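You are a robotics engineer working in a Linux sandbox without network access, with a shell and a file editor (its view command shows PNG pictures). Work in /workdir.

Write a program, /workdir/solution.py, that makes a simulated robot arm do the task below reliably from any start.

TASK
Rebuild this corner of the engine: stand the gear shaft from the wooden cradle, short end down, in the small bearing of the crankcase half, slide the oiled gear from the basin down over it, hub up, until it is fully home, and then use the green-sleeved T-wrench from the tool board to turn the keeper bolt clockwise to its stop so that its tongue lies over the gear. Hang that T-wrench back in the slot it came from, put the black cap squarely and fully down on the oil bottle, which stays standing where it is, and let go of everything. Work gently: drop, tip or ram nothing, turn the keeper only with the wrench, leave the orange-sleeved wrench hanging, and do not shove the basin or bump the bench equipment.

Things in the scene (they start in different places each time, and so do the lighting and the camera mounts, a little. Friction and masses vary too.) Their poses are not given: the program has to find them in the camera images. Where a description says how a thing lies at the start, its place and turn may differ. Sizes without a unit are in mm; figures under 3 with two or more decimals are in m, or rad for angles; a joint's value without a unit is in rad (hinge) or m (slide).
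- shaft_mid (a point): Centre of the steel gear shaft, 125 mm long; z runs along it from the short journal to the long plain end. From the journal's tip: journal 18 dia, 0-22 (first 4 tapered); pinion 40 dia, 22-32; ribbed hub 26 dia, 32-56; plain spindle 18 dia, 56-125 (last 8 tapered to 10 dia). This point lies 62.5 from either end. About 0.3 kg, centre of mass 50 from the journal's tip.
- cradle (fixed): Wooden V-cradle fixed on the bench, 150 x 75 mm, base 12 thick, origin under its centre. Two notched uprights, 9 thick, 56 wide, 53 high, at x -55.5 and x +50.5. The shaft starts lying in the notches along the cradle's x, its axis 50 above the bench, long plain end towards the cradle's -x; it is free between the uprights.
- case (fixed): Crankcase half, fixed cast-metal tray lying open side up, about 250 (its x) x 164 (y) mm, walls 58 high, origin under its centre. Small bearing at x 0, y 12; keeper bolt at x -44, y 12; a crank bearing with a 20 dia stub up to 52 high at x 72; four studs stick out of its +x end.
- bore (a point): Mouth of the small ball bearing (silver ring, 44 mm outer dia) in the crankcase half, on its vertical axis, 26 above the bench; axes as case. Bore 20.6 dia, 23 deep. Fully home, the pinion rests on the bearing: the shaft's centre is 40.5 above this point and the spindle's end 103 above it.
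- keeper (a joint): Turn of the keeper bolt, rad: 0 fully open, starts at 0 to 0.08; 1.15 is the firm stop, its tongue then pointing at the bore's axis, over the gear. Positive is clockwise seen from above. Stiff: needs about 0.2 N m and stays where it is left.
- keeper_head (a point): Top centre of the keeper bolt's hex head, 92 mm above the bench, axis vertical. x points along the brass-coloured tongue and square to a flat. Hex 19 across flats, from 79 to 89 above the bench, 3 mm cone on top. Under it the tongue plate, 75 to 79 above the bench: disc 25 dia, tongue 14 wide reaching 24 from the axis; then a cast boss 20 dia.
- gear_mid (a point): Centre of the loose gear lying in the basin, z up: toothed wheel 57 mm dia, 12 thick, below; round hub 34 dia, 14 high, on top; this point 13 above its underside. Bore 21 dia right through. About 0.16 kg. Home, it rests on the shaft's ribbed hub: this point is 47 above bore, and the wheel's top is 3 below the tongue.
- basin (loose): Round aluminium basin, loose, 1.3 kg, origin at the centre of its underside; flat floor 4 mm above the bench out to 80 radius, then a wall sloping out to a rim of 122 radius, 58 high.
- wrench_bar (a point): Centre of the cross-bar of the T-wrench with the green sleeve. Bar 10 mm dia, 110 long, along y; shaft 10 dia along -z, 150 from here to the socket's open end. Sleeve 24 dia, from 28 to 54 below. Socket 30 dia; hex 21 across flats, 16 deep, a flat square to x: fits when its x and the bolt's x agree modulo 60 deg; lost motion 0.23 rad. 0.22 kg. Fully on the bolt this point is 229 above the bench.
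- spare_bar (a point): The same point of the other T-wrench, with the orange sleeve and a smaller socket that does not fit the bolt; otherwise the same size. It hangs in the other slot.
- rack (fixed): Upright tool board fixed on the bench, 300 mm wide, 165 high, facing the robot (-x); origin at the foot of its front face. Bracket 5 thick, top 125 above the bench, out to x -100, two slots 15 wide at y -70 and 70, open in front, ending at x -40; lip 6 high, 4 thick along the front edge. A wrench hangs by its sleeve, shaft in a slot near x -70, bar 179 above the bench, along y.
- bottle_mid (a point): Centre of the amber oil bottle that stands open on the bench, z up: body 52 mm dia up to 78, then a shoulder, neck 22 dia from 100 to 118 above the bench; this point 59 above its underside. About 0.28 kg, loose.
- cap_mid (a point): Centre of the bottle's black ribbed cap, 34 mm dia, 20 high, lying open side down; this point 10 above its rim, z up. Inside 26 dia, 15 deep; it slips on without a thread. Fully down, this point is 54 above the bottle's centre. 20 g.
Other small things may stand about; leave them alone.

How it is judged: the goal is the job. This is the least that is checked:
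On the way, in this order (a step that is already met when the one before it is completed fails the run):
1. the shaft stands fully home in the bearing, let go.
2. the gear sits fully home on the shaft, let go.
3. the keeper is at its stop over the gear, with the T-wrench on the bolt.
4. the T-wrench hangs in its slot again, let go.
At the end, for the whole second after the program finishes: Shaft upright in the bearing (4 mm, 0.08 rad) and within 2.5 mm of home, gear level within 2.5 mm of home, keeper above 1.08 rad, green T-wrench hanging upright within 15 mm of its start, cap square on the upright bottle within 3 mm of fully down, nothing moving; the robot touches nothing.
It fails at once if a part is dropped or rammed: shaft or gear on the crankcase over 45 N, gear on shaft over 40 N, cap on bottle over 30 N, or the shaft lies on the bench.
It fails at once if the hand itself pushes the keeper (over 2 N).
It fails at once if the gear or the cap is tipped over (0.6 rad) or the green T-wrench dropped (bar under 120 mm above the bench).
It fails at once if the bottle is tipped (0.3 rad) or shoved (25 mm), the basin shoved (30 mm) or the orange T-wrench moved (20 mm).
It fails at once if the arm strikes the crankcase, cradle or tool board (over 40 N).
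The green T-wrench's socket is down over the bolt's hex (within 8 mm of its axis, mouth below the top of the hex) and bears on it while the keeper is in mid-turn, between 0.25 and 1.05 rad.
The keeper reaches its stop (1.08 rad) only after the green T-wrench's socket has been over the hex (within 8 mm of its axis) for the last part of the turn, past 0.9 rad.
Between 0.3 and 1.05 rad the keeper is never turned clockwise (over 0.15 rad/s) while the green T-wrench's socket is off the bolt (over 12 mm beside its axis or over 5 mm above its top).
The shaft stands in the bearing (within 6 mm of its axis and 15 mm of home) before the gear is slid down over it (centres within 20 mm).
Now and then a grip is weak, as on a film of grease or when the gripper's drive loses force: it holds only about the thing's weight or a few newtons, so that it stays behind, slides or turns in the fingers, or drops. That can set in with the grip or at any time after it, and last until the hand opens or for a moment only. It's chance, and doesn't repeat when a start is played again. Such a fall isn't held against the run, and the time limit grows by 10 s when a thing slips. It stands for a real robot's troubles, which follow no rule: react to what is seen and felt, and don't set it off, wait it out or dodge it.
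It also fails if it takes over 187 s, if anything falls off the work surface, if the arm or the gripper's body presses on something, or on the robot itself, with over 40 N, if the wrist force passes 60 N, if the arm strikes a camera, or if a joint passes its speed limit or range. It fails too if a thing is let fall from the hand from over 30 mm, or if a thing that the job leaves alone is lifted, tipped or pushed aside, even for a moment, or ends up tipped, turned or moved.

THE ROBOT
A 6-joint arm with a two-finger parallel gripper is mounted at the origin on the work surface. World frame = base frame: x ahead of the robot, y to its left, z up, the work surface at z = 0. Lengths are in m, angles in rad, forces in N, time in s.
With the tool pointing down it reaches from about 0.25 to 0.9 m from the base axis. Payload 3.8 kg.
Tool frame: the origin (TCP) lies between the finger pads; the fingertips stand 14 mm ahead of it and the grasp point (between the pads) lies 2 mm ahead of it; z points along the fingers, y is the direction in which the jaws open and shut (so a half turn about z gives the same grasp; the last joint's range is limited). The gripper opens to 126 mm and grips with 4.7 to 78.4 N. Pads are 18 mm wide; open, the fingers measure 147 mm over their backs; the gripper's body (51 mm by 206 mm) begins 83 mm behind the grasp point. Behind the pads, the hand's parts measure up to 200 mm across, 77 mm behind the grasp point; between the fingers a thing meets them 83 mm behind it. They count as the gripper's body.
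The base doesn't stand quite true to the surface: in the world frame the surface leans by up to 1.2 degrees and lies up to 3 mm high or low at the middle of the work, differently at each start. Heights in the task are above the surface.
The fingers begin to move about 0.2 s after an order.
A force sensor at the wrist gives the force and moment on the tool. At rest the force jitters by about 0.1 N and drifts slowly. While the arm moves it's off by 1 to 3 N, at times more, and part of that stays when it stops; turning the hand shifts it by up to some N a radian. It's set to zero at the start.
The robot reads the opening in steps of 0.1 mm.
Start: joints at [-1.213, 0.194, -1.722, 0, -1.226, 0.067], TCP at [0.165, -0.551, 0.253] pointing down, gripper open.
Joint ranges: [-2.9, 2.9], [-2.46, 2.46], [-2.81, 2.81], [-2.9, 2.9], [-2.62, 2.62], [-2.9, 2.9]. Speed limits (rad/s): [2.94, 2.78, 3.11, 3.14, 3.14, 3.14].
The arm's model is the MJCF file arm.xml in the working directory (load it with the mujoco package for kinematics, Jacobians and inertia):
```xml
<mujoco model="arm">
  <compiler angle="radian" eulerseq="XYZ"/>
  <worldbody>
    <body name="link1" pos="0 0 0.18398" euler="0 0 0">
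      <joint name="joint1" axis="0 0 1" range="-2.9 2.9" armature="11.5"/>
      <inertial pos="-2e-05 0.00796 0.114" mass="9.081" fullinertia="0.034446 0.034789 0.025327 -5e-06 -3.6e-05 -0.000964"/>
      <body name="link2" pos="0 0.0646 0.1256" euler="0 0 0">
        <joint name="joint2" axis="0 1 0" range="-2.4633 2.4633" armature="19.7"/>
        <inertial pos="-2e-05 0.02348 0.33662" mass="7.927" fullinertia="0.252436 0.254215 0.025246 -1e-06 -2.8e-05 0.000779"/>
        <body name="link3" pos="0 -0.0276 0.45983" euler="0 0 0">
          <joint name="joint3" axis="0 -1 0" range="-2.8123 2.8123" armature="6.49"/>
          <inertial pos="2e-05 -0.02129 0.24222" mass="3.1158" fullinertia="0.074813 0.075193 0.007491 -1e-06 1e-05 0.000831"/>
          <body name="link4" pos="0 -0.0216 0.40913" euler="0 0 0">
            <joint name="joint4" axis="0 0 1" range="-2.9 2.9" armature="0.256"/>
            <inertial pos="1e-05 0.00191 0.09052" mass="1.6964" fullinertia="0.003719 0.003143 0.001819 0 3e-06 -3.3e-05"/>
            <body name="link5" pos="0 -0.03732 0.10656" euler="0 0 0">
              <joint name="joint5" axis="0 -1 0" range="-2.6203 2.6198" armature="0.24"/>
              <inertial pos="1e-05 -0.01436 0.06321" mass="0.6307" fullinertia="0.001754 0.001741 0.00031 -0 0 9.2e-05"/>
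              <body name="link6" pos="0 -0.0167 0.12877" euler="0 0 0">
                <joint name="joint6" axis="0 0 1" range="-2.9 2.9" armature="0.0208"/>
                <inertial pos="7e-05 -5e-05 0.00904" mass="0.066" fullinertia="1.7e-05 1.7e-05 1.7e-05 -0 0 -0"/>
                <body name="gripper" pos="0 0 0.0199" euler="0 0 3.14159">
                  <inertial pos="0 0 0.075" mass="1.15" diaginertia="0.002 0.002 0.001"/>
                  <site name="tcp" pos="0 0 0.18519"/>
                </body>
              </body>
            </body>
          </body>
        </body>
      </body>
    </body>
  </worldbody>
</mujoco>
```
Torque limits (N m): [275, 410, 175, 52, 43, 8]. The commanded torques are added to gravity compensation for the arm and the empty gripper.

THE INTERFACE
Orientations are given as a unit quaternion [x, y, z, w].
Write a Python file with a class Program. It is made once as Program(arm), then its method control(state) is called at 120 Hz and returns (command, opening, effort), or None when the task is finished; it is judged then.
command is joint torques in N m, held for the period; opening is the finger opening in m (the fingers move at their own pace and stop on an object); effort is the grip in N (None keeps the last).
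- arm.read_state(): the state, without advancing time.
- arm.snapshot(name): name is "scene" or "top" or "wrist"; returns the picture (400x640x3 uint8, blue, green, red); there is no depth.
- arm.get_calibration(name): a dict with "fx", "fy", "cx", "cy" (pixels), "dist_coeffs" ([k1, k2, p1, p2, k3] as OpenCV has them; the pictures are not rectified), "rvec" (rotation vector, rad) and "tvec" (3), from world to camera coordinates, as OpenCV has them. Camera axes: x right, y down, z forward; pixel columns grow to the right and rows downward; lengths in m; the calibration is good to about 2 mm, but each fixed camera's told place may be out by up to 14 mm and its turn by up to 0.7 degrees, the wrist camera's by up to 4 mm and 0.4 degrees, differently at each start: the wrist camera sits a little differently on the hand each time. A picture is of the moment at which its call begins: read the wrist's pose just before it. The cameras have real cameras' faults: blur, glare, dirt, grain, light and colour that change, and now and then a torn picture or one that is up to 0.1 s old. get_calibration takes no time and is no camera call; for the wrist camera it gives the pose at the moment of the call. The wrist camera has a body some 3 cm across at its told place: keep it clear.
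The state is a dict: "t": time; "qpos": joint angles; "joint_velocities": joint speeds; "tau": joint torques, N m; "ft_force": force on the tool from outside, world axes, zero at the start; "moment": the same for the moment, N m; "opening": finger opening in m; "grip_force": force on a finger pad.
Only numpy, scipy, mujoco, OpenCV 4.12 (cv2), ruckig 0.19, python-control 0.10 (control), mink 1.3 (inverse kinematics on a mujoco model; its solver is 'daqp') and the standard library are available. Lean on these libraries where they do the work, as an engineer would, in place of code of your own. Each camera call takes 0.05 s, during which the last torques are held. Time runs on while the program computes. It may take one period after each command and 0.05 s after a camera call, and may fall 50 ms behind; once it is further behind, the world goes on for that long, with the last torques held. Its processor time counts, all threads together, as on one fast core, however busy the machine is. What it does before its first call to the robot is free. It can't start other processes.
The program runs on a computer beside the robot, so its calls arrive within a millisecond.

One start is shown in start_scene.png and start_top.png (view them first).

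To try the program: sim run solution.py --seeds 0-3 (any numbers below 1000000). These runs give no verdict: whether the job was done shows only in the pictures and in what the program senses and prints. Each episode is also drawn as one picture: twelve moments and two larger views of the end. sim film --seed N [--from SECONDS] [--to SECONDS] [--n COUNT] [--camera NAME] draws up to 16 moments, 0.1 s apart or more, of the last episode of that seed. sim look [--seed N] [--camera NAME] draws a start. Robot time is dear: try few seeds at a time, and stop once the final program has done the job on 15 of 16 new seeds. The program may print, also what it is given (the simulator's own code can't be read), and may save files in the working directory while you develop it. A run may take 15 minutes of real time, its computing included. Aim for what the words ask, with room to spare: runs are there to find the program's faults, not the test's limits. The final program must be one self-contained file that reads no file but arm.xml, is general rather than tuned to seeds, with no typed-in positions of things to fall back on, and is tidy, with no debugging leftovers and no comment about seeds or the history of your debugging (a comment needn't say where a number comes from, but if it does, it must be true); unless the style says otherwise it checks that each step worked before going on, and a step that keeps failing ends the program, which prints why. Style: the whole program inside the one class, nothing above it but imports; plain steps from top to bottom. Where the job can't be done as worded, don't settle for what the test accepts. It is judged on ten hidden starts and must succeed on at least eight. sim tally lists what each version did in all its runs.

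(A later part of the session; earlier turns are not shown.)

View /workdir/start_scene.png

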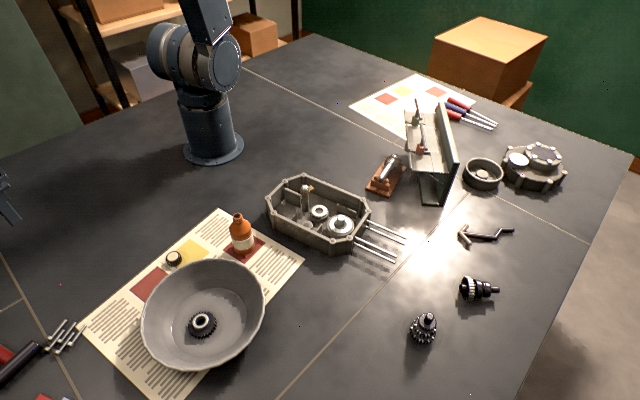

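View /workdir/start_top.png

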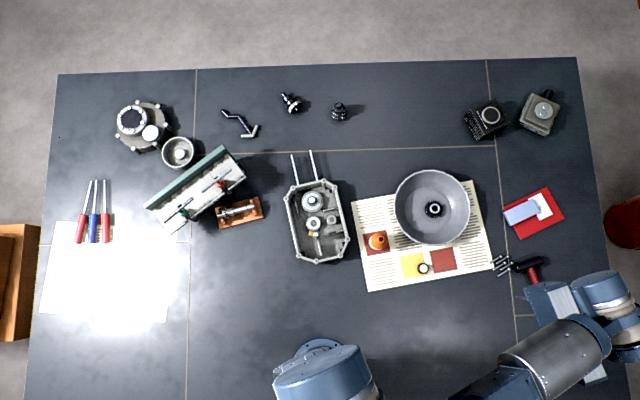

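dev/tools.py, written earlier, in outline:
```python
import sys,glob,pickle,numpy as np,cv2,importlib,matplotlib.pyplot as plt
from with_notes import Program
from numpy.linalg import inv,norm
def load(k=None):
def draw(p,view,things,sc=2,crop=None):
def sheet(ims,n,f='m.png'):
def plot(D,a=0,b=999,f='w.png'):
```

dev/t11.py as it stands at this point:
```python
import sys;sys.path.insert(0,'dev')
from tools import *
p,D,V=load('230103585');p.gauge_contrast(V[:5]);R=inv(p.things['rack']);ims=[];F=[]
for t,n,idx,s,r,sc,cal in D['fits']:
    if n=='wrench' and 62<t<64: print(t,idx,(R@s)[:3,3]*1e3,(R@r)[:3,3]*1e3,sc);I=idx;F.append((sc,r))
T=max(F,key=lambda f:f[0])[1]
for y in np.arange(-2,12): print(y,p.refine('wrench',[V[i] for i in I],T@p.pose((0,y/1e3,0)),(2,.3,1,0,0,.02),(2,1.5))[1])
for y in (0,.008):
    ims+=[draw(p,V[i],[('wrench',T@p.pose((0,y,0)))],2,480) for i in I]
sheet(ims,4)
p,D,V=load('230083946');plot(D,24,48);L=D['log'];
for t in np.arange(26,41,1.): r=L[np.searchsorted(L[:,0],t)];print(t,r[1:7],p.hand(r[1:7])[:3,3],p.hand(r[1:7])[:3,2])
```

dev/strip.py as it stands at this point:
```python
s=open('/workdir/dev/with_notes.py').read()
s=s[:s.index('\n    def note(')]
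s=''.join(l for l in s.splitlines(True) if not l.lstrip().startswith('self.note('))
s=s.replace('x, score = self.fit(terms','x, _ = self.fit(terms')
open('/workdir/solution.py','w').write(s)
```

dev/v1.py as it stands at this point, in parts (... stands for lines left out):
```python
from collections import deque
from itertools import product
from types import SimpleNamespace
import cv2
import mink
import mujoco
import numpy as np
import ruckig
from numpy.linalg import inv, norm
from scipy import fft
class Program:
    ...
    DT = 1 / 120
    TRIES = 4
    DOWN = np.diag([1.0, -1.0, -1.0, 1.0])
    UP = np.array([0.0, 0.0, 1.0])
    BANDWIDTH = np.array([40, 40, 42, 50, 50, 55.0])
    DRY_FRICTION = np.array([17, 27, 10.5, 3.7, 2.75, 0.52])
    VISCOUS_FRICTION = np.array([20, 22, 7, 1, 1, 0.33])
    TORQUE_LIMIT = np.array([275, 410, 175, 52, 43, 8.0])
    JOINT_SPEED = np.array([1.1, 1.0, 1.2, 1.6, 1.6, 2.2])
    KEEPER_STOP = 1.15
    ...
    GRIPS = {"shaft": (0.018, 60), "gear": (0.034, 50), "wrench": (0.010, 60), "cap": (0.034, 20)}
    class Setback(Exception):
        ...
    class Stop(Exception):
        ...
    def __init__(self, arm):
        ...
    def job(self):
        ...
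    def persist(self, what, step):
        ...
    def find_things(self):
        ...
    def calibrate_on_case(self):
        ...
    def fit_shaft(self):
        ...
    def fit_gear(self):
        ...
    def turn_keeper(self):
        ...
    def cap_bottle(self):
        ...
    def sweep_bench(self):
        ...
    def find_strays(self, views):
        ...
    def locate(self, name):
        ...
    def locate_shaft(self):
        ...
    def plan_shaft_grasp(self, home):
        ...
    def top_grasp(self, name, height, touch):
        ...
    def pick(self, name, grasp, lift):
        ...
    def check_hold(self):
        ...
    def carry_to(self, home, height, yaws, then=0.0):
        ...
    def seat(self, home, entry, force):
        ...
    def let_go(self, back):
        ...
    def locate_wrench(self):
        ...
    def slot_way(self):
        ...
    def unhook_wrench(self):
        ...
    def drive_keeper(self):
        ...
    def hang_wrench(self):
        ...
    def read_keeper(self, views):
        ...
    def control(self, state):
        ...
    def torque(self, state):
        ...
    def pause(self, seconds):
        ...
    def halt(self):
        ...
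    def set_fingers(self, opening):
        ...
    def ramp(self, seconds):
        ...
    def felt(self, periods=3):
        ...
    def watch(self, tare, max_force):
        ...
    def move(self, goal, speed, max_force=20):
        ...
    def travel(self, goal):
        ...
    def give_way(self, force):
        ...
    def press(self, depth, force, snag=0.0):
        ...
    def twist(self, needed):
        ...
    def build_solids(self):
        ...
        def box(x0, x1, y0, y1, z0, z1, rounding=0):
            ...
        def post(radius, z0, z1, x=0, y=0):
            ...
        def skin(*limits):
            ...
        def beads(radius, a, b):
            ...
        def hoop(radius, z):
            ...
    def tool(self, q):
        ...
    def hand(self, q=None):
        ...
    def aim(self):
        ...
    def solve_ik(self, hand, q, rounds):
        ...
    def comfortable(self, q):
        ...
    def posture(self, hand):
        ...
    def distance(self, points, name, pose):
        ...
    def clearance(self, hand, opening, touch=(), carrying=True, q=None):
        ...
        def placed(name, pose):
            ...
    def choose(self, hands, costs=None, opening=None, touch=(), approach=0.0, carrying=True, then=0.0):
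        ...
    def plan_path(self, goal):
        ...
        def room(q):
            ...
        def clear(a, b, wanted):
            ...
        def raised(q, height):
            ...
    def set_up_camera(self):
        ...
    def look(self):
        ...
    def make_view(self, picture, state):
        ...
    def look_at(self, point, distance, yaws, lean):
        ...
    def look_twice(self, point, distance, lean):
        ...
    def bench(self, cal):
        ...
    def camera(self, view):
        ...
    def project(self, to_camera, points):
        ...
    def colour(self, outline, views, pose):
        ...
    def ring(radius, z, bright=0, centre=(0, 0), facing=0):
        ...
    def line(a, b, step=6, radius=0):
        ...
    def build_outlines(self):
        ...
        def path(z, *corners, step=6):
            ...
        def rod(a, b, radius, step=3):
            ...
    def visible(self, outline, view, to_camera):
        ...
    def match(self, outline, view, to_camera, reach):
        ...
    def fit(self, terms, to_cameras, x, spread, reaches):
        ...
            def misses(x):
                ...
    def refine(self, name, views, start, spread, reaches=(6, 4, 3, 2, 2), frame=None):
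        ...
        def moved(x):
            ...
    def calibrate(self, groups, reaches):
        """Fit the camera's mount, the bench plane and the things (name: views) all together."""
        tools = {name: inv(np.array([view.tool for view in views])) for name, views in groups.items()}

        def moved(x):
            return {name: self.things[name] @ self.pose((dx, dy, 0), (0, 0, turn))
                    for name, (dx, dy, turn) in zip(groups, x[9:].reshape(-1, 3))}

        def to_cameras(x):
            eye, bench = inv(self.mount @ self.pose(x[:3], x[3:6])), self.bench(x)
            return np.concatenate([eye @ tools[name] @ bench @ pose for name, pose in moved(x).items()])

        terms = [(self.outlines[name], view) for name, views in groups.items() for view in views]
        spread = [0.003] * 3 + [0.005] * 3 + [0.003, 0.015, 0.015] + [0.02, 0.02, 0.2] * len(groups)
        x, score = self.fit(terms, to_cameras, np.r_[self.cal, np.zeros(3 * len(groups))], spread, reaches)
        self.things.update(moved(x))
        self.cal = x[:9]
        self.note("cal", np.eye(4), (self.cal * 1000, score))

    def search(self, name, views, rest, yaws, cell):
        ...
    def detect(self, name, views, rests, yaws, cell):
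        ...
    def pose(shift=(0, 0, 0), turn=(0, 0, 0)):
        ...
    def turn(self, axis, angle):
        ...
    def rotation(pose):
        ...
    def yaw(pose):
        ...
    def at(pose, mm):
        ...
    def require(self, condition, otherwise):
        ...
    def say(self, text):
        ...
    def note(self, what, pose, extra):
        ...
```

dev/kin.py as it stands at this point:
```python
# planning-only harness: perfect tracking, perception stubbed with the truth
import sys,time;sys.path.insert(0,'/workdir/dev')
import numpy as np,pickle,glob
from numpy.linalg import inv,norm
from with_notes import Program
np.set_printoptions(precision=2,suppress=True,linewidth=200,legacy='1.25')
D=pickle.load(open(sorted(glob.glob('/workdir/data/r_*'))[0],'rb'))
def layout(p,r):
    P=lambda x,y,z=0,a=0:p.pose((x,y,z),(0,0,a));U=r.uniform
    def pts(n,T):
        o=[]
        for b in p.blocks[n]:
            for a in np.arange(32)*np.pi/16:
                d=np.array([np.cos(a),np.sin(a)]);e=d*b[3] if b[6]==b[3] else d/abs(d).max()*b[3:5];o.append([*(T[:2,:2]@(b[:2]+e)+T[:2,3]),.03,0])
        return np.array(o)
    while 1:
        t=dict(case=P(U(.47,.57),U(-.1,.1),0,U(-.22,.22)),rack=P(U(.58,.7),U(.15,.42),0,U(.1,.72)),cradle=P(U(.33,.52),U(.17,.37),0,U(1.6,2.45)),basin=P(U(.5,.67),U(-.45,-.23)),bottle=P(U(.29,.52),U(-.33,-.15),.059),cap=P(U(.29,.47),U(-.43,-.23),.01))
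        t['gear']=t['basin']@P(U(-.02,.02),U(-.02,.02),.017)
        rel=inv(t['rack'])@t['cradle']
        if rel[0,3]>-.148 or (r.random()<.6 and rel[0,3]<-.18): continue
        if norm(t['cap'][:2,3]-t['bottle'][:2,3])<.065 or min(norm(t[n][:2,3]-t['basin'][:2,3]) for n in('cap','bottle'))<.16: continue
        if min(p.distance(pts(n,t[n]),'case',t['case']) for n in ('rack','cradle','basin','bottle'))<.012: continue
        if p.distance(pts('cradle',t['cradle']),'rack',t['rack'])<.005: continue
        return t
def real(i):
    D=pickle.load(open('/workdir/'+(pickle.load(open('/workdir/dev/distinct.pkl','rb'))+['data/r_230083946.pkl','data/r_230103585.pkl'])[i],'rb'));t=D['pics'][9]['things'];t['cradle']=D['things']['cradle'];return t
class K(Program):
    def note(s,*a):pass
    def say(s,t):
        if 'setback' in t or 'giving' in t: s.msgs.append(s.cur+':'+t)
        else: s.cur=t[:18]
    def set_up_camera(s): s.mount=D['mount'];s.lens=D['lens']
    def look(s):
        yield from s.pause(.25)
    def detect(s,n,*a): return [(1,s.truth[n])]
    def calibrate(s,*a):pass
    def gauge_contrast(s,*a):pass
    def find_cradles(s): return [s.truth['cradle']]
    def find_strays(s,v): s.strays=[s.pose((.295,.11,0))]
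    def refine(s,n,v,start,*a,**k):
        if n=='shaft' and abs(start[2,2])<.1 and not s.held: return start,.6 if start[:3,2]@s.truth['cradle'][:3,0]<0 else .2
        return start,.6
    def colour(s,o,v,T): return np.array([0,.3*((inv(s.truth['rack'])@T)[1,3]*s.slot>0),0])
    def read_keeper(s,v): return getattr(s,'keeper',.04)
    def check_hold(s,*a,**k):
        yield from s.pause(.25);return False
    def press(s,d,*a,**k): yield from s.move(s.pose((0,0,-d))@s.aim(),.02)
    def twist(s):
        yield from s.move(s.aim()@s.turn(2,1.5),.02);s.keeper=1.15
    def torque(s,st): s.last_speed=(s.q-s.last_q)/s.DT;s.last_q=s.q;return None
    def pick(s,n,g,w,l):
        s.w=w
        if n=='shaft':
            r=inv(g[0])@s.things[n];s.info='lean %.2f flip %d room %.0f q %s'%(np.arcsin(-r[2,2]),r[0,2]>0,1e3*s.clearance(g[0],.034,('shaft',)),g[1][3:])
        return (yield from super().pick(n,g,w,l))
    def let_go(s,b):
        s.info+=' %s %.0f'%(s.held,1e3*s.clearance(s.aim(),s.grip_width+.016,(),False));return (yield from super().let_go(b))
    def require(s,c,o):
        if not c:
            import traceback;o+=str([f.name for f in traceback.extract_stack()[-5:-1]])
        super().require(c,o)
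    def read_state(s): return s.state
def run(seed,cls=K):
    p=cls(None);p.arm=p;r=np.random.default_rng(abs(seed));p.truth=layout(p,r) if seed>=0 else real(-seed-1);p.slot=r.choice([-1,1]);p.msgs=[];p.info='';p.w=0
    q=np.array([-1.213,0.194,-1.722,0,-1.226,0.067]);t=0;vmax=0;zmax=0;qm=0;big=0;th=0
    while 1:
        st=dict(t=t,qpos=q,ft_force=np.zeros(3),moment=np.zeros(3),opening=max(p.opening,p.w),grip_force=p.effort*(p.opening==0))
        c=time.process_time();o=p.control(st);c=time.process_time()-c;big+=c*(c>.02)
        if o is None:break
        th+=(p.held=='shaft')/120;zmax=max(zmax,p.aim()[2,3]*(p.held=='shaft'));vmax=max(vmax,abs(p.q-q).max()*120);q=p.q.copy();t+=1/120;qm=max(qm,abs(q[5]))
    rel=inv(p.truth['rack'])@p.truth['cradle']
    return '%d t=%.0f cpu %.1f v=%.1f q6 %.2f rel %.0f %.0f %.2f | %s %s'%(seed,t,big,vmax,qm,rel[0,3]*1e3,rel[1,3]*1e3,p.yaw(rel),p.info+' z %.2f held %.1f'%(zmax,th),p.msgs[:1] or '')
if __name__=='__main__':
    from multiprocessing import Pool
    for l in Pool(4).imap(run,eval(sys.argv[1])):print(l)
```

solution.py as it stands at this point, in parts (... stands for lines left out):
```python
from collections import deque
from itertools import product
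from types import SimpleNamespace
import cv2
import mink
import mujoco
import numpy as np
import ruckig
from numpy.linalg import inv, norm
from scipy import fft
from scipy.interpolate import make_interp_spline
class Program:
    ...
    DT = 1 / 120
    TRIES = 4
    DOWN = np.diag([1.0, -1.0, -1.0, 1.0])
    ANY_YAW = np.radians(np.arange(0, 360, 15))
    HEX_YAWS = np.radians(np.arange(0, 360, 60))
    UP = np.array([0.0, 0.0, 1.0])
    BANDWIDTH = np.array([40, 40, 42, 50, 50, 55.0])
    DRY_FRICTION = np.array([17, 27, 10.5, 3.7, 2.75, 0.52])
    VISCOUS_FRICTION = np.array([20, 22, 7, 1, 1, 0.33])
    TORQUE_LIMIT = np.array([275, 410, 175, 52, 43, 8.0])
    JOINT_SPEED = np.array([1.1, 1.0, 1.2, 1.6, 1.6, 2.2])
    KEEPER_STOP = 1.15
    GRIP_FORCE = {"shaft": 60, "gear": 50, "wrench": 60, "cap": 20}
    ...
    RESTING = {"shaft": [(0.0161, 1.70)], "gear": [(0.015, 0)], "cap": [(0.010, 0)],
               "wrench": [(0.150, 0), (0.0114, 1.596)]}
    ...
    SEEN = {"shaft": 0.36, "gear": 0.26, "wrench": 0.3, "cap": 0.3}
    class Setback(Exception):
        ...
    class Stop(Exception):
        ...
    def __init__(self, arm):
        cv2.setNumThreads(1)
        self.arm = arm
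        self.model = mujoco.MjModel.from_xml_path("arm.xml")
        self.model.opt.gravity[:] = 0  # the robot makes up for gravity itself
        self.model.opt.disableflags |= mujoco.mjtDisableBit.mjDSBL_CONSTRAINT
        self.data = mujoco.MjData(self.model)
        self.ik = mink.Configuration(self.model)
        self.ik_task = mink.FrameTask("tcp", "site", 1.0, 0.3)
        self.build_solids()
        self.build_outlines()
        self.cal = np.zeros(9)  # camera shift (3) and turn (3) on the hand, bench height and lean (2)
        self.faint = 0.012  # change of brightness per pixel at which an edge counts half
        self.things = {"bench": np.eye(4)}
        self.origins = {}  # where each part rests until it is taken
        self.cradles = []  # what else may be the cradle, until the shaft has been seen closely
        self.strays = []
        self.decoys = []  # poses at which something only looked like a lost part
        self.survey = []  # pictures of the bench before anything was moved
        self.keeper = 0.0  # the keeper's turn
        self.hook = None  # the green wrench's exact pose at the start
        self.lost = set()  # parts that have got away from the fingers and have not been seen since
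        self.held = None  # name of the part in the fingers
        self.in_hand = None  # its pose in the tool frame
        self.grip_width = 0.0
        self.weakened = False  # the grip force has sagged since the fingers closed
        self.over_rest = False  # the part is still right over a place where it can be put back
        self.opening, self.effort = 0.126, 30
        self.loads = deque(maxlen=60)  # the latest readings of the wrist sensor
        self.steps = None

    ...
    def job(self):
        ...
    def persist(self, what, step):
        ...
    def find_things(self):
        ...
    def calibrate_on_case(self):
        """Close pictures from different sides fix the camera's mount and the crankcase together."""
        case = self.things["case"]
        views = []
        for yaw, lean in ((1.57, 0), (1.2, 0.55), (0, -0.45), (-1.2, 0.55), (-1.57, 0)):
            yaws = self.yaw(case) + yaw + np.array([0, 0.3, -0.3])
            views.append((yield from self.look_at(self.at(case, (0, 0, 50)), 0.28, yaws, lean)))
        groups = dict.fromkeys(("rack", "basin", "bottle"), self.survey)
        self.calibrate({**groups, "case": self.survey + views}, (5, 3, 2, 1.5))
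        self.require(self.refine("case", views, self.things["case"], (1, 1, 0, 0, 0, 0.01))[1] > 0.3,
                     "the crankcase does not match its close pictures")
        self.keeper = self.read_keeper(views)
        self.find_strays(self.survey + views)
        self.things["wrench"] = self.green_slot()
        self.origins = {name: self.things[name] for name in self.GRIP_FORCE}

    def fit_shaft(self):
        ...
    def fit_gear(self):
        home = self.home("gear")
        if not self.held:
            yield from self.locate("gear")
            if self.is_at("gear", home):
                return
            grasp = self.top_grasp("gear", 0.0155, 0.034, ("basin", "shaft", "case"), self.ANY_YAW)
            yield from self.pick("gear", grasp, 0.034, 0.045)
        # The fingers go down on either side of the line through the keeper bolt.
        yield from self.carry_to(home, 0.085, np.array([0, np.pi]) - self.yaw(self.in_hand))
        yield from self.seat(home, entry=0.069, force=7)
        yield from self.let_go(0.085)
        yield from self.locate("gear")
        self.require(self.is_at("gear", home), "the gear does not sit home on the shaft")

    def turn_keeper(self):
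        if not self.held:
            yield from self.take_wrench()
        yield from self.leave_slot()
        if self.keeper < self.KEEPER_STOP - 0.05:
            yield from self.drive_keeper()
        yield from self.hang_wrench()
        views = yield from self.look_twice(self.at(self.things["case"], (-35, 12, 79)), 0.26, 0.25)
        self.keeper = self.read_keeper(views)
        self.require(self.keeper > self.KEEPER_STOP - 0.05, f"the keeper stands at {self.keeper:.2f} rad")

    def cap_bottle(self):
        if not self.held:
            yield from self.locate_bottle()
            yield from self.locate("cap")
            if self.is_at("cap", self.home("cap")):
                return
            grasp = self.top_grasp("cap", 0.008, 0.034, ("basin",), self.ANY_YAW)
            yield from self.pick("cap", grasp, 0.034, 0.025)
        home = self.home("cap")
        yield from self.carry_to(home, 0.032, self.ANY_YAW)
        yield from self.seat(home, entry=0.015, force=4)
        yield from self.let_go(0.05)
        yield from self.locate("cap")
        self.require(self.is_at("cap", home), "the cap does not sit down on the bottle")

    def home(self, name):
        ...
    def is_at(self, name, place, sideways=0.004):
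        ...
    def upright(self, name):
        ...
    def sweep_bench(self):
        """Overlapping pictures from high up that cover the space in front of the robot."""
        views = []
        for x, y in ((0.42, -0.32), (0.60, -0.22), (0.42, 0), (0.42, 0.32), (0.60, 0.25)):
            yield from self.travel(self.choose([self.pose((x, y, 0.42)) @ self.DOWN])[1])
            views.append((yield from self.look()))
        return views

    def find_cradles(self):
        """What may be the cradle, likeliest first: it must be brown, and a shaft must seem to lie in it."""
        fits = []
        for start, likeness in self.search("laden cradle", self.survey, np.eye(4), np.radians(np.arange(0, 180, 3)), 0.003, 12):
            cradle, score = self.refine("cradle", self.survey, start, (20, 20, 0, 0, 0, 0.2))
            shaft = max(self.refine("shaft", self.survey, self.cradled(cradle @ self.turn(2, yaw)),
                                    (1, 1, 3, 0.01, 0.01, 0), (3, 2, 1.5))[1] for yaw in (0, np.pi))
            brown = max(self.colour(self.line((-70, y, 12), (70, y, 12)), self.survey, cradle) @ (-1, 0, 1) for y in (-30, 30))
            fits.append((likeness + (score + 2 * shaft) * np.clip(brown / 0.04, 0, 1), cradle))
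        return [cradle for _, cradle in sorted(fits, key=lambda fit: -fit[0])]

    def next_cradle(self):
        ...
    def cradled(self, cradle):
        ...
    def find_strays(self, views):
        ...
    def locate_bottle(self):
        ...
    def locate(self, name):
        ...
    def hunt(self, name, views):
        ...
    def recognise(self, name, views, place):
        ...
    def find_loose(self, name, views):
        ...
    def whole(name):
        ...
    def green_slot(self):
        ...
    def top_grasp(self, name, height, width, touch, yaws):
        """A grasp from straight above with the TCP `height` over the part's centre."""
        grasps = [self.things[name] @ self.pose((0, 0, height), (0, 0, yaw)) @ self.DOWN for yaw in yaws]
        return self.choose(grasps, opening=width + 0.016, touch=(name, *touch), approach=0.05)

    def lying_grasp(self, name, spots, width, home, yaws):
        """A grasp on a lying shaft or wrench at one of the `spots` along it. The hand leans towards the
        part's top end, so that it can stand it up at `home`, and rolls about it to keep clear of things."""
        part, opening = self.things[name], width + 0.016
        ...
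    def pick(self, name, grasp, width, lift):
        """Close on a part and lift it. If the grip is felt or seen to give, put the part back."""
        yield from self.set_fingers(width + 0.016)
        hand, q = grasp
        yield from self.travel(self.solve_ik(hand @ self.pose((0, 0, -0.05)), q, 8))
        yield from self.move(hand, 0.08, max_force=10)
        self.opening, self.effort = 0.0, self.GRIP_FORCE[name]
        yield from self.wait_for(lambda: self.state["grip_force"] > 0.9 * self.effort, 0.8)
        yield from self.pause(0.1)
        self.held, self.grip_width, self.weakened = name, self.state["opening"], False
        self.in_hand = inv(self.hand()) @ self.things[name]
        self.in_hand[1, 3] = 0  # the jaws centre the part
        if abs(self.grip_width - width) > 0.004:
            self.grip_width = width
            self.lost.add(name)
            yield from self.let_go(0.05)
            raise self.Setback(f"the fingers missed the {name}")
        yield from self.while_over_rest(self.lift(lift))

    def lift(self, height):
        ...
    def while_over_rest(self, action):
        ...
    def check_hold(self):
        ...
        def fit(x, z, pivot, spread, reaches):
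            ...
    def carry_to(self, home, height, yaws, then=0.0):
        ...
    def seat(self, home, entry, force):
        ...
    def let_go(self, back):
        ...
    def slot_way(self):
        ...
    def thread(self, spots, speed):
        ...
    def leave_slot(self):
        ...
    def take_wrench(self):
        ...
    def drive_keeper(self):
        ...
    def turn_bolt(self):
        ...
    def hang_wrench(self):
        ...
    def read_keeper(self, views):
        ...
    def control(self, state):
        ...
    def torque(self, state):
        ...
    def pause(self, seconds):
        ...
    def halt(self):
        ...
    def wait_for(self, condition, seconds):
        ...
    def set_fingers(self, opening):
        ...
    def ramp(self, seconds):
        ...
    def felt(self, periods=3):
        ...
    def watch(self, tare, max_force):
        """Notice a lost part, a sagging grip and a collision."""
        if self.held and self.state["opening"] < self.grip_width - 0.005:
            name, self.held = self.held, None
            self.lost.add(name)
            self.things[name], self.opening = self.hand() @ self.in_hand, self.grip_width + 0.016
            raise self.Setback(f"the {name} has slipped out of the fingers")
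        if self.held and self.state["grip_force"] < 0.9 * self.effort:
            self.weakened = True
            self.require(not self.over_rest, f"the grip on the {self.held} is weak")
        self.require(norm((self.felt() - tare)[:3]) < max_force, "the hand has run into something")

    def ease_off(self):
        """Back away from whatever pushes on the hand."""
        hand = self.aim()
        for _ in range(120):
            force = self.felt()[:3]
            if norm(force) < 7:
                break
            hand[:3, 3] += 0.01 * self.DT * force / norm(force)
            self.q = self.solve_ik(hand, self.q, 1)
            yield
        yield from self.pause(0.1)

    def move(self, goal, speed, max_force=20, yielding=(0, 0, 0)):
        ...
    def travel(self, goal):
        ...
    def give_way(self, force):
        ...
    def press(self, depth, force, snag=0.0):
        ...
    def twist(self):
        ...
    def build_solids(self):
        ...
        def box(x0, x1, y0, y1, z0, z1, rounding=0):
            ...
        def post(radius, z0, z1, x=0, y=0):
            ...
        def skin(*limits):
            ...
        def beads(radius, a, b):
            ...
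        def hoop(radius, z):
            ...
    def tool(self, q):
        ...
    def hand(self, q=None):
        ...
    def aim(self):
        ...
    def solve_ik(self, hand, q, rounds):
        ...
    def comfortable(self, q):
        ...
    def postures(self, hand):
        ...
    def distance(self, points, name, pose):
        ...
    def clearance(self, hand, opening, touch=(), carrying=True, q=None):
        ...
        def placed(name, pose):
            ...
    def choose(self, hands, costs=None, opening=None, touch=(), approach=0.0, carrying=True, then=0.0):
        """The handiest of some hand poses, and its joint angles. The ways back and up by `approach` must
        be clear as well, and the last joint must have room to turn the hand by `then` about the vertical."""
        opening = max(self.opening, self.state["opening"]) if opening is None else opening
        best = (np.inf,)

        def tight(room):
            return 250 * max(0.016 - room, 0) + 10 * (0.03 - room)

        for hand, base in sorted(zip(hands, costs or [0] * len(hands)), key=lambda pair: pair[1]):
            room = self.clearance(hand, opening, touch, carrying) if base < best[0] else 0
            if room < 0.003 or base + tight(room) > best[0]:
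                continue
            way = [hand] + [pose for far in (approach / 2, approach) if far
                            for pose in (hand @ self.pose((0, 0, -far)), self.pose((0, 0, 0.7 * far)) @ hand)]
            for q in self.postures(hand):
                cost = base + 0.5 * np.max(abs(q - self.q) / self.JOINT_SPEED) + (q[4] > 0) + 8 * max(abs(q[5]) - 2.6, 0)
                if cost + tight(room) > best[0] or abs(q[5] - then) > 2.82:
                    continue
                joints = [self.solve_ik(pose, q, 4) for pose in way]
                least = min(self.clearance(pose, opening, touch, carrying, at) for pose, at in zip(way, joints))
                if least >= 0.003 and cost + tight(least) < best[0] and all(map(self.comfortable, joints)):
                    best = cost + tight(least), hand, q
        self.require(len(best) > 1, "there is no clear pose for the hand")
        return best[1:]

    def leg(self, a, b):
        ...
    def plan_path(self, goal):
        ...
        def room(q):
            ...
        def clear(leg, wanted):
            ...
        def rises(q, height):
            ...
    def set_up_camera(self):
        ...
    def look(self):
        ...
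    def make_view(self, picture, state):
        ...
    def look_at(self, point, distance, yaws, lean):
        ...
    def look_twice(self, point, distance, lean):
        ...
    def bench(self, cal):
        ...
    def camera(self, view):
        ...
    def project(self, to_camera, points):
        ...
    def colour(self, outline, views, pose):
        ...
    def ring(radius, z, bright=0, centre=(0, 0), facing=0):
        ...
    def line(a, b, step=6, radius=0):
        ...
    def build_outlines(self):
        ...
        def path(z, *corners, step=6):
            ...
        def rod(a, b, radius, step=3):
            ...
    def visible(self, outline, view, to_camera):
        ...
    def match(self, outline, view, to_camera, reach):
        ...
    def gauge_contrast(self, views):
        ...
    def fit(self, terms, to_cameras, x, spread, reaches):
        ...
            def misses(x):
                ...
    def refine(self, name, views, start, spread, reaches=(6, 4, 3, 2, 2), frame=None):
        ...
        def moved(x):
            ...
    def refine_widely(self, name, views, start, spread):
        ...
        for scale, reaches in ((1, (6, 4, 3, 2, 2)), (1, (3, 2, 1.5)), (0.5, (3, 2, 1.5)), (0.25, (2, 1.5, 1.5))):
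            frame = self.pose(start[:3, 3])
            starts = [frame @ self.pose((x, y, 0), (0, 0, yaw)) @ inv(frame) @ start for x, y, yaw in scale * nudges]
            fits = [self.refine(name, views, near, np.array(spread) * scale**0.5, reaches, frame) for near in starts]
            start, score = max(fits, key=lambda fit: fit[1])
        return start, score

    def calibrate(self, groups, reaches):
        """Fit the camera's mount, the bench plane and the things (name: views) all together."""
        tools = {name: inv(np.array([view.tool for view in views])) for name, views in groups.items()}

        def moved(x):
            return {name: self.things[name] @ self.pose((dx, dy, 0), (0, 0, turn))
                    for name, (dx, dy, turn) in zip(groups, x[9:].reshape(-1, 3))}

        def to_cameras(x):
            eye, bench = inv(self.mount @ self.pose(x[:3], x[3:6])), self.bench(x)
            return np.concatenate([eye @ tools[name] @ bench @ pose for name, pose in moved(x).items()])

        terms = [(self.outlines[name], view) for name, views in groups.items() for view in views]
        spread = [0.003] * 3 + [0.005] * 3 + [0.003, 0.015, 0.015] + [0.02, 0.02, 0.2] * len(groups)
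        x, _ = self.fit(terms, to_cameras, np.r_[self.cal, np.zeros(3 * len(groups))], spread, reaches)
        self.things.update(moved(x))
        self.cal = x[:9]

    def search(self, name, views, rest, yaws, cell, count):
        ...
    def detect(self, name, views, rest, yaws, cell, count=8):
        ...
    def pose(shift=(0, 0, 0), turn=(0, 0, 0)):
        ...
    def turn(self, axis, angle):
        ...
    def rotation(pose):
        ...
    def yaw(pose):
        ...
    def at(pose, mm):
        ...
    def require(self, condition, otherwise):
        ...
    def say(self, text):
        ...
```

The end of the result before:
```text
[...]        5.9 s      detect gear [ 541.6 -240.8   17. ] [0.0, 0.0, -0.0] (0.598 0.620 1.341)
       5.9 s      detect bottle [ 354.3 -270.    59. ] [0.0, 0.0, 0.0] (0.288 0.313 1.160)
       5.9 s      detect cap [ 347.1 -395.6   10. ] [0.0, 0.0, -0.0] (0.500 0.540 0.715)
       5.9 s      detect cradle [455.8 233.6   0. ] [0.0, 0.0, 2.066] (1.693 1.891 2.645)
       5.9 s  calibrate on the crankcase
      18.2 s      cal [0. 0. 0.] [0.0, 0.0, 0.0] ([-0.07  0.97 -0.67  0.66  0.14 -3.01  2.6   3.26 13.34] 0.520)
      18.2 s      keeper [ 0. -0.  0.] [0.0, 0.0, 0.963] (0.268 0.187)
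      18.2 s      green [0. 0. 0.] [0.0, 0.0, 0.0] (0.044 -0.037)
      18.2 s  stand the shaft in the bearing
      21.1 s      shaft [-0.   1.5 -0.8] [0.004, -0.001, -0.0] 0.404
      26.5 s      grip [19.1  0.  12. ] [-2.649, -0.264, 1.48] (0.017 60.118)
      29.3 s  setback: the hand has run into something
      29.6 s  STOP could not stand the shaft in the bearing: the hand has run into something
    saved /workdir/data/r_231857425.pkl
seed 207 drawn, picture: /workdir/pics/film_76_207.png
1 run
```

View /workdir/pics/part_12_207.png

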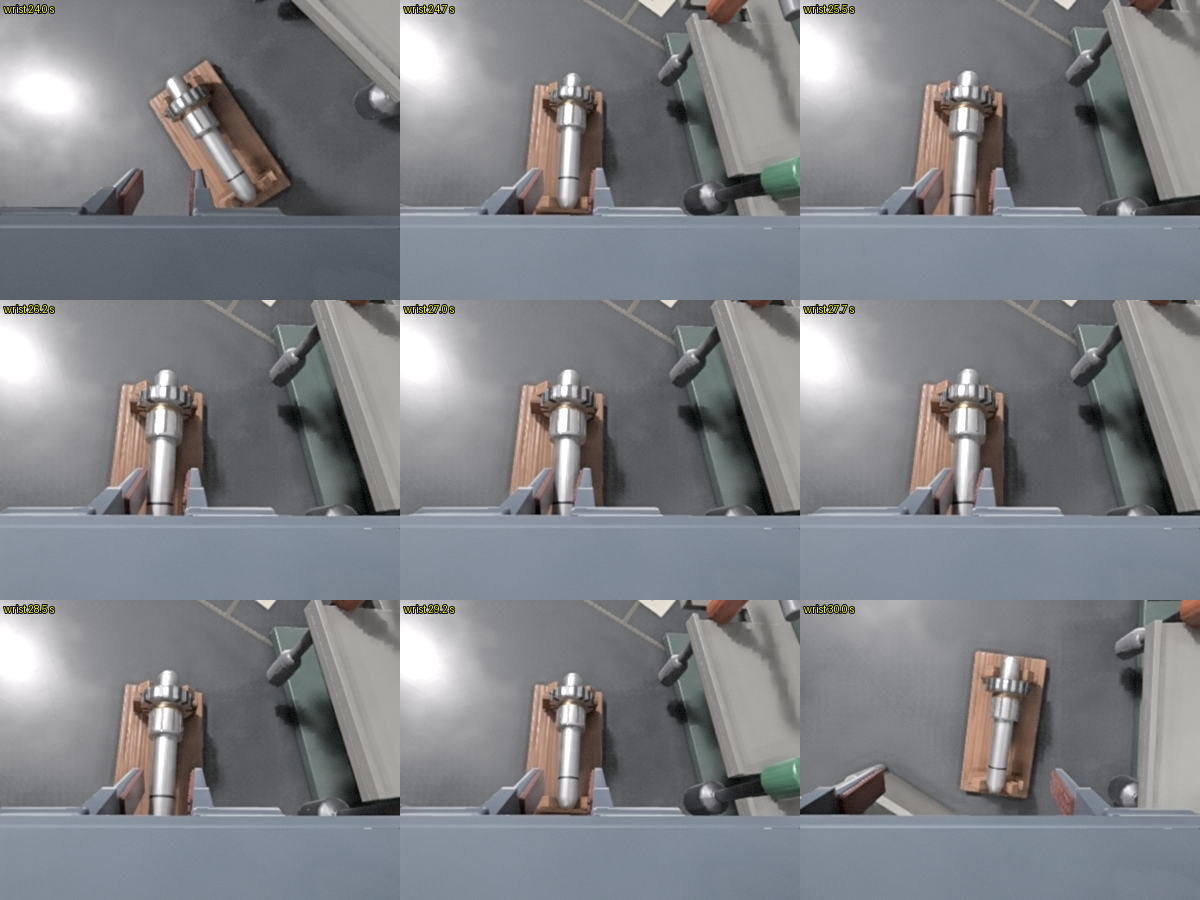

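```bash
cd /workdir && export OMP_NUM_THREADS=1 OPENBLAS_NUM_THREADS=1; cat > dev/t11.py <<'E'
import sys;sys.path.insert(0,'dev')
from tools import *
p,D,V=load('231857425');p.gauge_contrast(V[:5]);print(p.faint)
sheet([draw(p,V[i],[(n,p.things[n]) for n in('case','rack','basin','bottle','cap')],1.0 and 1) for i in (0,2,3,5,6,7,8,9,10)],3)
for i in range(12):
    x=D['pics'][i];print(i,x['state']['t'],abs(x['state']['joint_velocities']).max(),p.refine('case',[V[i]],p.things['case'],(.01,.01,0,0,0,0),(2,))[1],(lambda r:((r[0]-p.things['case'])[:3,3]*1e3,r[1]))(p.refine('case',[V[i]],p.things['case'],(8,8,8,0,0,.02),(10,6,4,2))))
E
python dev/t11.py
```

View /workdir/m.png

```text
0.012
0 1.2 0.004477729055786251 0.7458996664466978 (array([0.134, 0.154, 0.022]), 0.7517464743110177)
1 2.25 0.0020265199898319057 0.6957479009152608 (array([-0.028, -0.335,  0.637]), 0.6957873131389528)
2 3.5 0.0031222229973688486 0.7359903606258901 (array([ 0.012, -0.306, -0.028]), 0.7465991825514398)
3 4.8417 0.0026001216008205283 0.7501870158214062 (array([-0.072, -0.367, -0.751]), 0.7539996471920769)
4 5.9 0.002788121299680743 0.7422079627689351 (array([-0.088, -0.004, -0.123]), 0.7441397327820162)
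5 12.125 0.005858599935339665 0.3014513419177925 (array([-5.065, -0.015,  0.027]), 0.7138780353457619)
6 13.3917 0.0021502979440387177 0.27225000412289607 (array([-5.879, -1.07 ,  1.274]), 0.7299505952511898)
7 15.15 0.001985155799798608 0.6260376816389716 (array([-1.39 , -0.117, -1.237]), 0.7381811149667159)
8 16.925 0.002472512644692607 0.16265783158703379 (array([ 0.299, -3.618,  1.664]), 0.6715919291829641)
9 18.175 0.003351827264234379 0.1928814692421573 (array([ 0.327, -5.603, -0.012]), 0.6863515043774577)
10 19.65 0.00570501443975129 0.2345820604543111 (array([ 0.546, -2.579, -0.395]), 0.7601509179238547)
11 21.0667 0.0024700332586170388 0.1253028148789907 (array([-3.381,  0.479, -0.149]), 0.4108650347079213)
```

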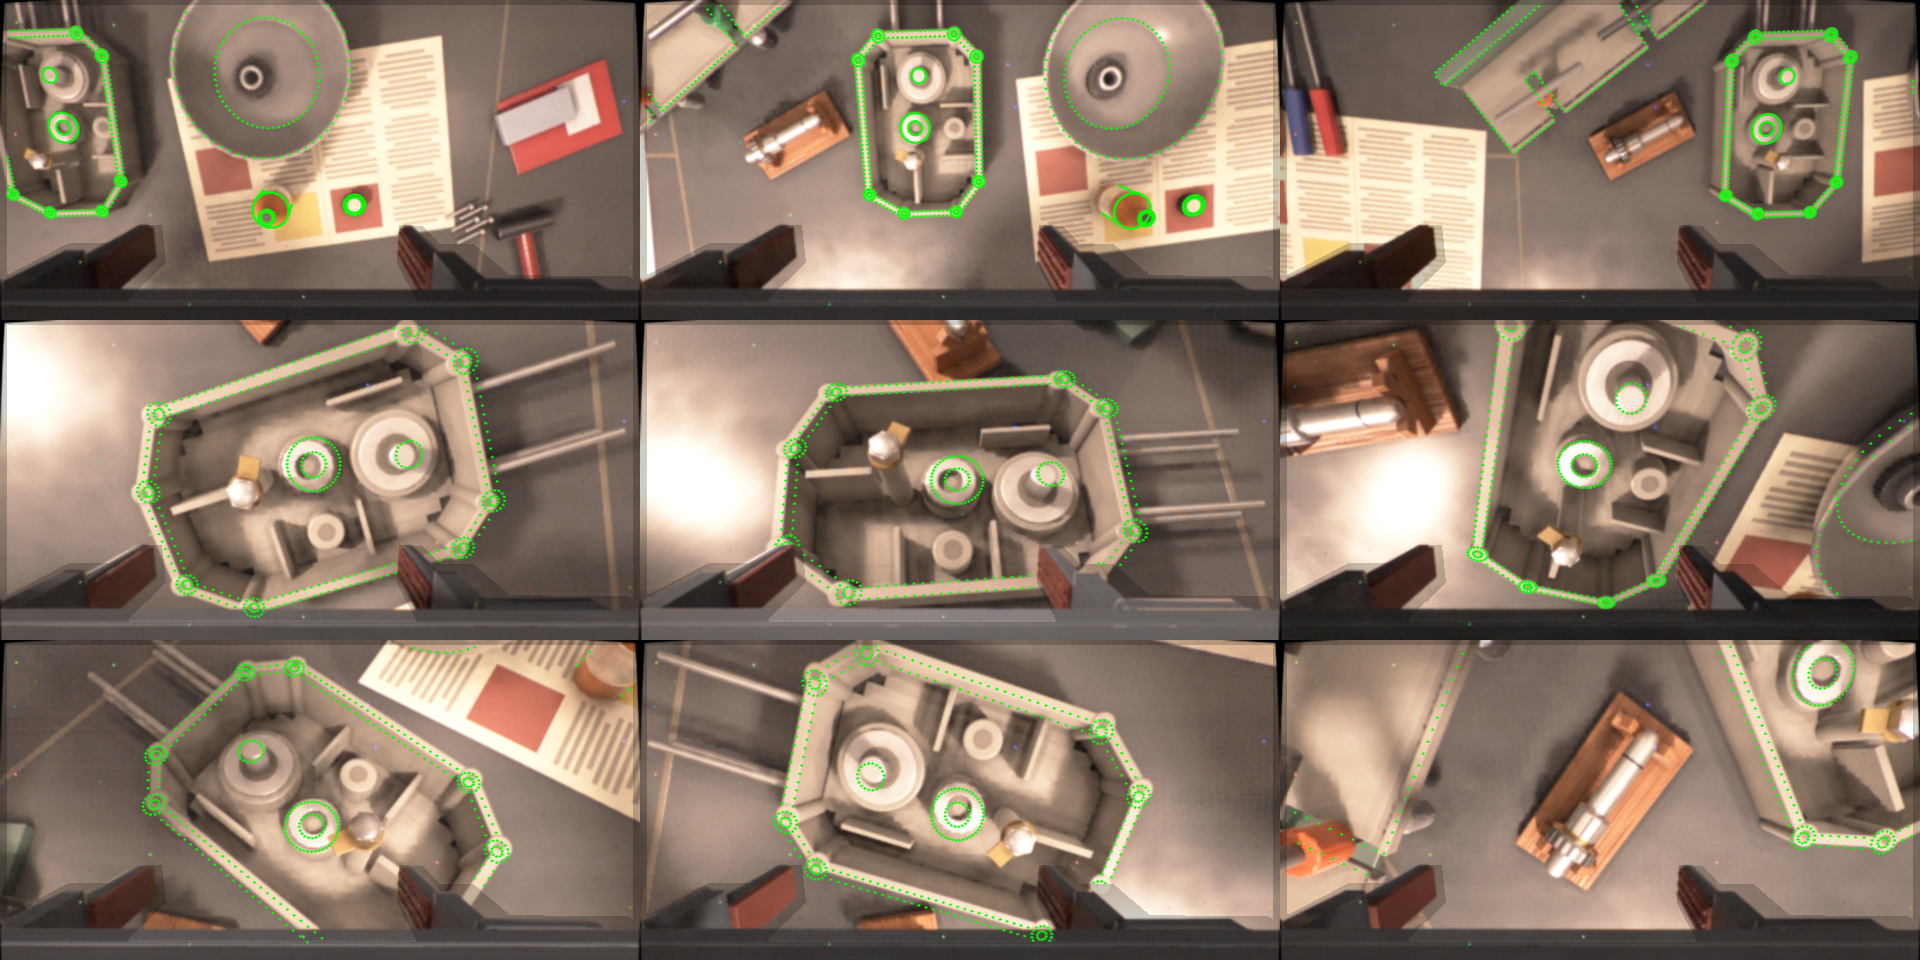

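```bash
cd /workdir && export OMP_NUM_THREADS=1 OPENBLAS_NUM_THREADS=1; python - <<'E'
s=open('dev/with_notes.py').read()
def rep(a,b):
    global s
    assert s.count(a)==1,(s.count(a),a); s=s.replace(a,b)
# calibration
a=s.index('        groups = dict.fromkeys(("rack", "basin", "bottle")');b=s.index('        self.keeper = self.read_keeper(views)\n        self.find_strays')
s=s[:a]+'''        self.fit_camera(views)
'''+s[b:]
rep('''    def find_cradles(self):''','''    def fit_camera(self, views):
        """Calibrate on the survey and on close `views` of the crankcase, then place the small things afresh."""
        groups = {**dict.fromkeys(("rack", "basin", "bottle"), self.survey), "case": self.survey + views}
        shifts = [(0, 0, 0)] + [(0.0035 * np.cos(a), 0.0035 * np.sin(a), 0) for a in self.HEX_YAWS]
        self.calibrate(groups, (6, 4, 3), shifts)
        self.calibrate(groups, (4, 3, 2, 1.5))
        _, score = self.refine("case", views, self.things["case"], (1, 1, 0, 0, 0, 0.01), (2,))
        self.note("close", np.eye(4), score)
        self.require(score > 0.48, "the crankcase does not match its close pictures")
        for name in ("cradle", "gear", "cap"):
            self.things[name], _ = self.refine(name, self.survey, self.things[name], (5, 5, 0, 0, 0, 0), (4, 3, 2))
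        self.things["shaft"] = self.cradled(self.things["cradle"])

    def find_cradles(self):''')
rep('''    def calibrate(self, groups, reaches):
        """Fit the camera's mount, the bench plane and the things (name: views) all together."""
''','''    def calibrate(self, groups, reaches, shifts=((0, 0, 0),)):
        """Fit the camera's mount, the bench plane and the things (name: views) all together. Each of
        `shifts` is tried as a start: it moves the camera and the things alike, which the survey can't see."""
''')
rep('''        terms = [(self.outlines[name], view) for name, views in groups.items()''','''        def start(shift):
            along = self.camera(self.survey[0])[:3, :3] @ shift
            places = [along @ self.things[name][:3, :3] * (1, 1, 0) for name in groups]
            return np.concatenate([self.cal[:3] + shift, self.cal[3:], *places])

        terms = [(self.outlines[name], view) for name, views in groups.items()''')
rep('''        x, score = self.fit(terms, to_cameras, np.r_[self.cal, np.zeros(3 * len(groups))], spread, reaches)
''','''        fits = [self.fit(terms, to_cameras, start(shift), spread, reaches) for shift in shifts]
        x, score = max(fits, key=lambda fit: fit[1])
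''')
# basin
rep('''        """A grasp from straight above with the TCP `height` over the part's centre."""
        grasps = [self.things[name] @ self.pose((0, 0, height), (0, 0, yaw)) @ self.DOWN for yaw in yaws]
        return self.choose(grasps, opening=width + 0.016, touch=(name, *touch), approach=0.05)
''','''        """A grasp from straight above with the TCP `height` over the part's centre.
        Inside the basin the jaws should open along its wall, not towards it."""
        grasps = [self.things[name] @ self.pose((0, 0, height), (0, 0, yaw)) @ self.DOWN for yaw in yaws]
        outwards, costs = (self.things[name] - self.things["basin"])[:2, 3], None
        if norm(outwards) < 0.11:
            touch, costs = (*touch, "basin"), [30 * abs(hand[:2, 1] @ outwards) for hand in grasps]
        return self.choose(grasps, costs, width + 0.016, (name, *touch), approach=0.05)
''')
rep('0.034, ("basin", "shaft", "case"), self','0.034, ("shaft", "case"), self')
rep('0.034, ("basin",), self','0.034, (), self')
# bumps
rep('''        self.require(norm((self.felt() - tare)[:3]) < max_force, "the hand has run into something")
''','''        if norm((self.felt() - tare)[:3]) > max_force:
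            self.bumps.append(self.hand())
            raise self.Setback("the hand has run into something")
''')
rep('''        self.decoys = []''','''        self.bumps = []  # poses at which the hand has run into something
        self.decoys = []''')
rep('''        for hand, base in sorted(zip(hands, costs or [0] * len(hands)), key=lambda pair: pair[1]):
''','''        def bumped(hand):
            return sum(norm((hand - bump)[:3, 3]) < 0.06 and abs(hand[:3, 1] @ bump[:3, 1]) > 0.93
                       and hand[:3, 2] @ bump[:3, 2] > 0.98 for bump in self.bumps)

        costs = [cost + 3 * bumped(hand) for hand, cost in zip(hands, costs or [0] * len(hands))]
        for hand, base in sorted(zip(hands, costs), key=lambda pair: pair[1]):
''')
# ease off after closing
rep('''    def ease_off(self):
        """Back away from whatever pushes on the hand."""
        hand = self.aim()
        for _ in range(120):
            force = self.felt()[:3]
            if norm(force) < 7:
''','''    def ease_off(self, bearable=7, tare=0):
        """Back away from whatever pushes on the hand."""
        hand = self.aim()
        for _ in range(120):
            force = (self.felt() - tare)[:3]
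            if norm(force) < bearable:
''')
rep('''        self.opening, self.effort = 0.0, self.GRIP_FORCE[name]
        yield from self.wait_for(lambda: self.state["grip_force"] > 0.9 * self.effort, 0.8)
        yield from self.pause(0.1)
        self.held, self.grip_width, self.weakened = name, self.state["opening"], False
        self.in_hand = inv(self.hand()) @ self.things[name]
        self.in_hand[1, 3] = 0  # the jaws centre the part
''','''        self.opening, self.effort = 0.0, self.GRIP_FORCE[name]
        yield from self.pause(0.12)
        tare = self.felt(12)
        yield from self.wait_for(lambda: self.state["grip_force"] > 0.9 * self.effort, 0.7)
        self.in_hand = inv(self.hand()) @ self.things[name]
        self.in_hand[1, 3] = 0  # the jaws centre the part
        yield from self.ease_off(4, tare)
        self.held, self.grip_width, self.weakened = name, self.state["opening"], False
''')
open('dev/with_notes.py','w').write(s)
s=open('dev/strip.py').read().replace("'x, score = self.fit(terms','x, _ = self.fit(terms'","'x, score = max(fits, key=lambda fit: fit[1])\\n        self.things.update','x, _ = max(fits, key=lambda fit: fit[1])\\n        self.things.update'");open('dev/strip.py','w').write(s)
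s=open('dev/kin.py').read().replace("    def gauge_contrast","    def fit_camera(s,*a):pass\n    def gauge_contrast");open('dev/kin.py','w').write(s)
E
cat > dev/t20.py <<'E'
import sys,time;sys.path.insert(0,'dev')
from tools import *
from multiprocessing import Pool
def one(a):
    f,k=a;p,D,V=load(f[7:16]);r=np.random.default_rng(k);ref=p.mount@p.pose(p.cal[:3],p.cal[3:6]);case=D['things']['case']
    if k:
        d=r.normal(size=3)*(1,1,.4);w=r.normal(size=3);p.mount=ref@p.pose(.0045*d/norm(d),.007*w/norm(w))
    p.cal=np.zeros(9);p.things={'bench':np.eye(4)};V[:10]=[p.make_view(x['pic'],x['state']) for x in D['pics'][:10]]
    def sw():
        return V[:5]
        yield
    L={};p.sweep_bench=sw;p.note=lambda w,T,e:L.update({w:e});list(p.find_things());t=time.process_time()
    try:p.fit_camera(V[5:10])
    except p.Setback: L['close']*=-1
    t=time.process_time()-t;e=inv(ref)@p.mount@p.pose(p.cal[:3],p.cal[3:6]);kp=p.read_keeper(V[5:10]);p.recognise('shaft',V[10:12],p.things['shaft'])
    return '%s %d %.1fs close %.2f mount %s case %s cal %s keeper %.2f %.2f shaft %.2f'%(f[7:16],k,t,L['close'],(e[:3,3]*1e3).round(1),((p.things['case']-case)[:2,3]*1e3).round(1),(p.cal[:3]*1e3).round(1),kp,L['keeper'][0],L['shaft'])
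F=pickle.load(open('dev/distinct.pkl','rb'))+['data/r_230083946.pkl','data/r_230103585.pkl']
for l in Pool(4).imap(one,[('data/r_231857425.pkl',0)]+[(f,i+1) for i,f in enumerate(F)]):print(l)
E
python dev/t20.py
```

```text
231857425 0 1.7s close 0.71 mount [2.  2.6 1. ] case [-3.3 -3.7] cal [1.9 3.6 0.4] keeper 0.06 0.81 shaft 0.61
223761276 1 1.7s close 0.71 mount [-0.  0.  0.] case [-0.  0.] cal [-1.7 -4.1 -0.7] keeper 0.01 0.69 shaft 0.56
225911557 2 1.8s close 0.72 mount [-0.  -0.1  0. ] case [-0.  0.] cal [-1.5  4.   1.3] keeper 0.01 0.81 shaft 0.55
226868740 3 2.0s close 0.68 mount [ 0. -0.  0.] case [-0.  0.] cal [-2.8  3.5 -0.2] keeper 0.03 0.74 shaft 0.60
224856455 4 1.9s close 0.68 mount [0. 0. 0.] case [0. 0.] cal [ 3.1  0.8 -3.2] keeper 0.05 0.80 shaft 0.55
225914974 5 1.7s close 0.73 mount [-0.1  0.  -0. ] case [0.  0.1] cal [2.3 3.8 0.3] keeper 0.02 0.81 shaft 0.54
224991449 6 2.1s close 0.71 mount [-0.  0. -0.] case [0. 0.] cal [-2.1 -3.4  2. ] keeper 0.05 0.85 shaft 0.61
227372035 7 2.2s close 0.71 mount [-0.   0.1  0. ] case [0. 0.] cal [-0.  -4.1  1.6] keeper 0.05 0.73 shaft 0.60
227542618 8 2.3s close 0.69 mount [ 0. -0. -0.] case [0. 0.] cal [3.5 2.6 1.1] keeper 0.05 0.77 shaft 0.55
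226899642 9 2.1s close 0.72 mount [-0.   0.1 -0. ] case [-0.  0.] cal [ 3.3 -0.9  2.8] keeper 0.02 0.83 shaft 0.58
228153623 10 1.9s close 0.70 mount [-0.  0.  0.] case [0. 0.] cal [3.6 2.4 1. ] keeper 0.08 0.82 shaft 0.51
227513220 11 1.7s close 0.70 mount [-0. -0.  0.] case [-0.  0.] cal [-0.1 -4.3 -1.5] keeper 0.02 0.80 shaft 0.52
228014206 12 2.2s close 0.70 mount [-0.1  0.2  0.1] case [ 0. -0.] cal [-0.  -4.1 -1.1] keeper 0.04 0.79 shaft 0.56
228116991 13 1.6s close 0.71 mount [-0.  0.  0.] case [0. 0.] cal [-2.3  3.9 -0.5] keeper 0.05 0.86 shaft 0.59
228141177 14 2.1s close 0.71 mount [ 0.  -0.1 -0.1] case [-0.  0.] cal [-2.3  3.1  2. ] keeper 0.04 0.83 shaft 0.53
228527265 15 1.9s close 0.71 mount [-0.1 -0.   0. ] case [-0. -0.] cal [ 3.7  2.4 -0.4] keeper 0.07 0.83 shaft 0.00
228675031 16 1.8s close 0.69 mount [-0.1  0.   0. ] case [-0.  0.] cal [ 2.7 -2.9 -1.9] keeper 0.06 0.76 shaft 0.65
228708436 17 1.8s close 0.67 mount [ 0.1 -0.  -0.1] case [-0.  0.] cal [-4.2 -1.3  0.8] keeper 0.00 0.84 shaft 0.49
228709236 18 2.1s close 0.71 mount [-0.  -0.1 -0. ] case [-0.  0.] cal [ 1.6  4.  -1. ] keeper 0.08 0.84 shaft 0.63
228711095 19 1.8s close 0.72 mount [-0. -0.  0.] case [-0.  0.] cal [ 1.5 -4.2 -0.7] keeper 0.01 0.82 shaft 0.64
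228715952 20 1.8s close 0.69 mount [-0.1  0.1  0. ] case [0. 0.] cal [ 1.1 -3.8 -1.8] keeper 0.00 0.78 shaft 0.58
228724596 21 1.9s close 0.64 mount [ 0.   0.2 -0. ] case [0. 0.] cal [-0.9 -3.7  1.9] keeper 0.04 0.83 shaft 0.62
228735371 22 1.6s close 0.70 mount [-0.1  0.   0. ] case [-0.  0.] cal [3.2 2.8 1.3] keeper 0.06 0.78 shaft 0.46
230083946 23 1.8s close 0.69 mount [ 0.  -0.  -0.1] case [-0.  0.] cal [-4.2 -1.7  0.1] keeper 0.06 0.82 shaft 0.48
230103585 24 1.8s close 0.71 mount [ 0.  -0.  -0.1] case [-0.  0.] cal [-4.1 -1.1  1.4] keeper 0.05 0.81 shaft 0.58
```

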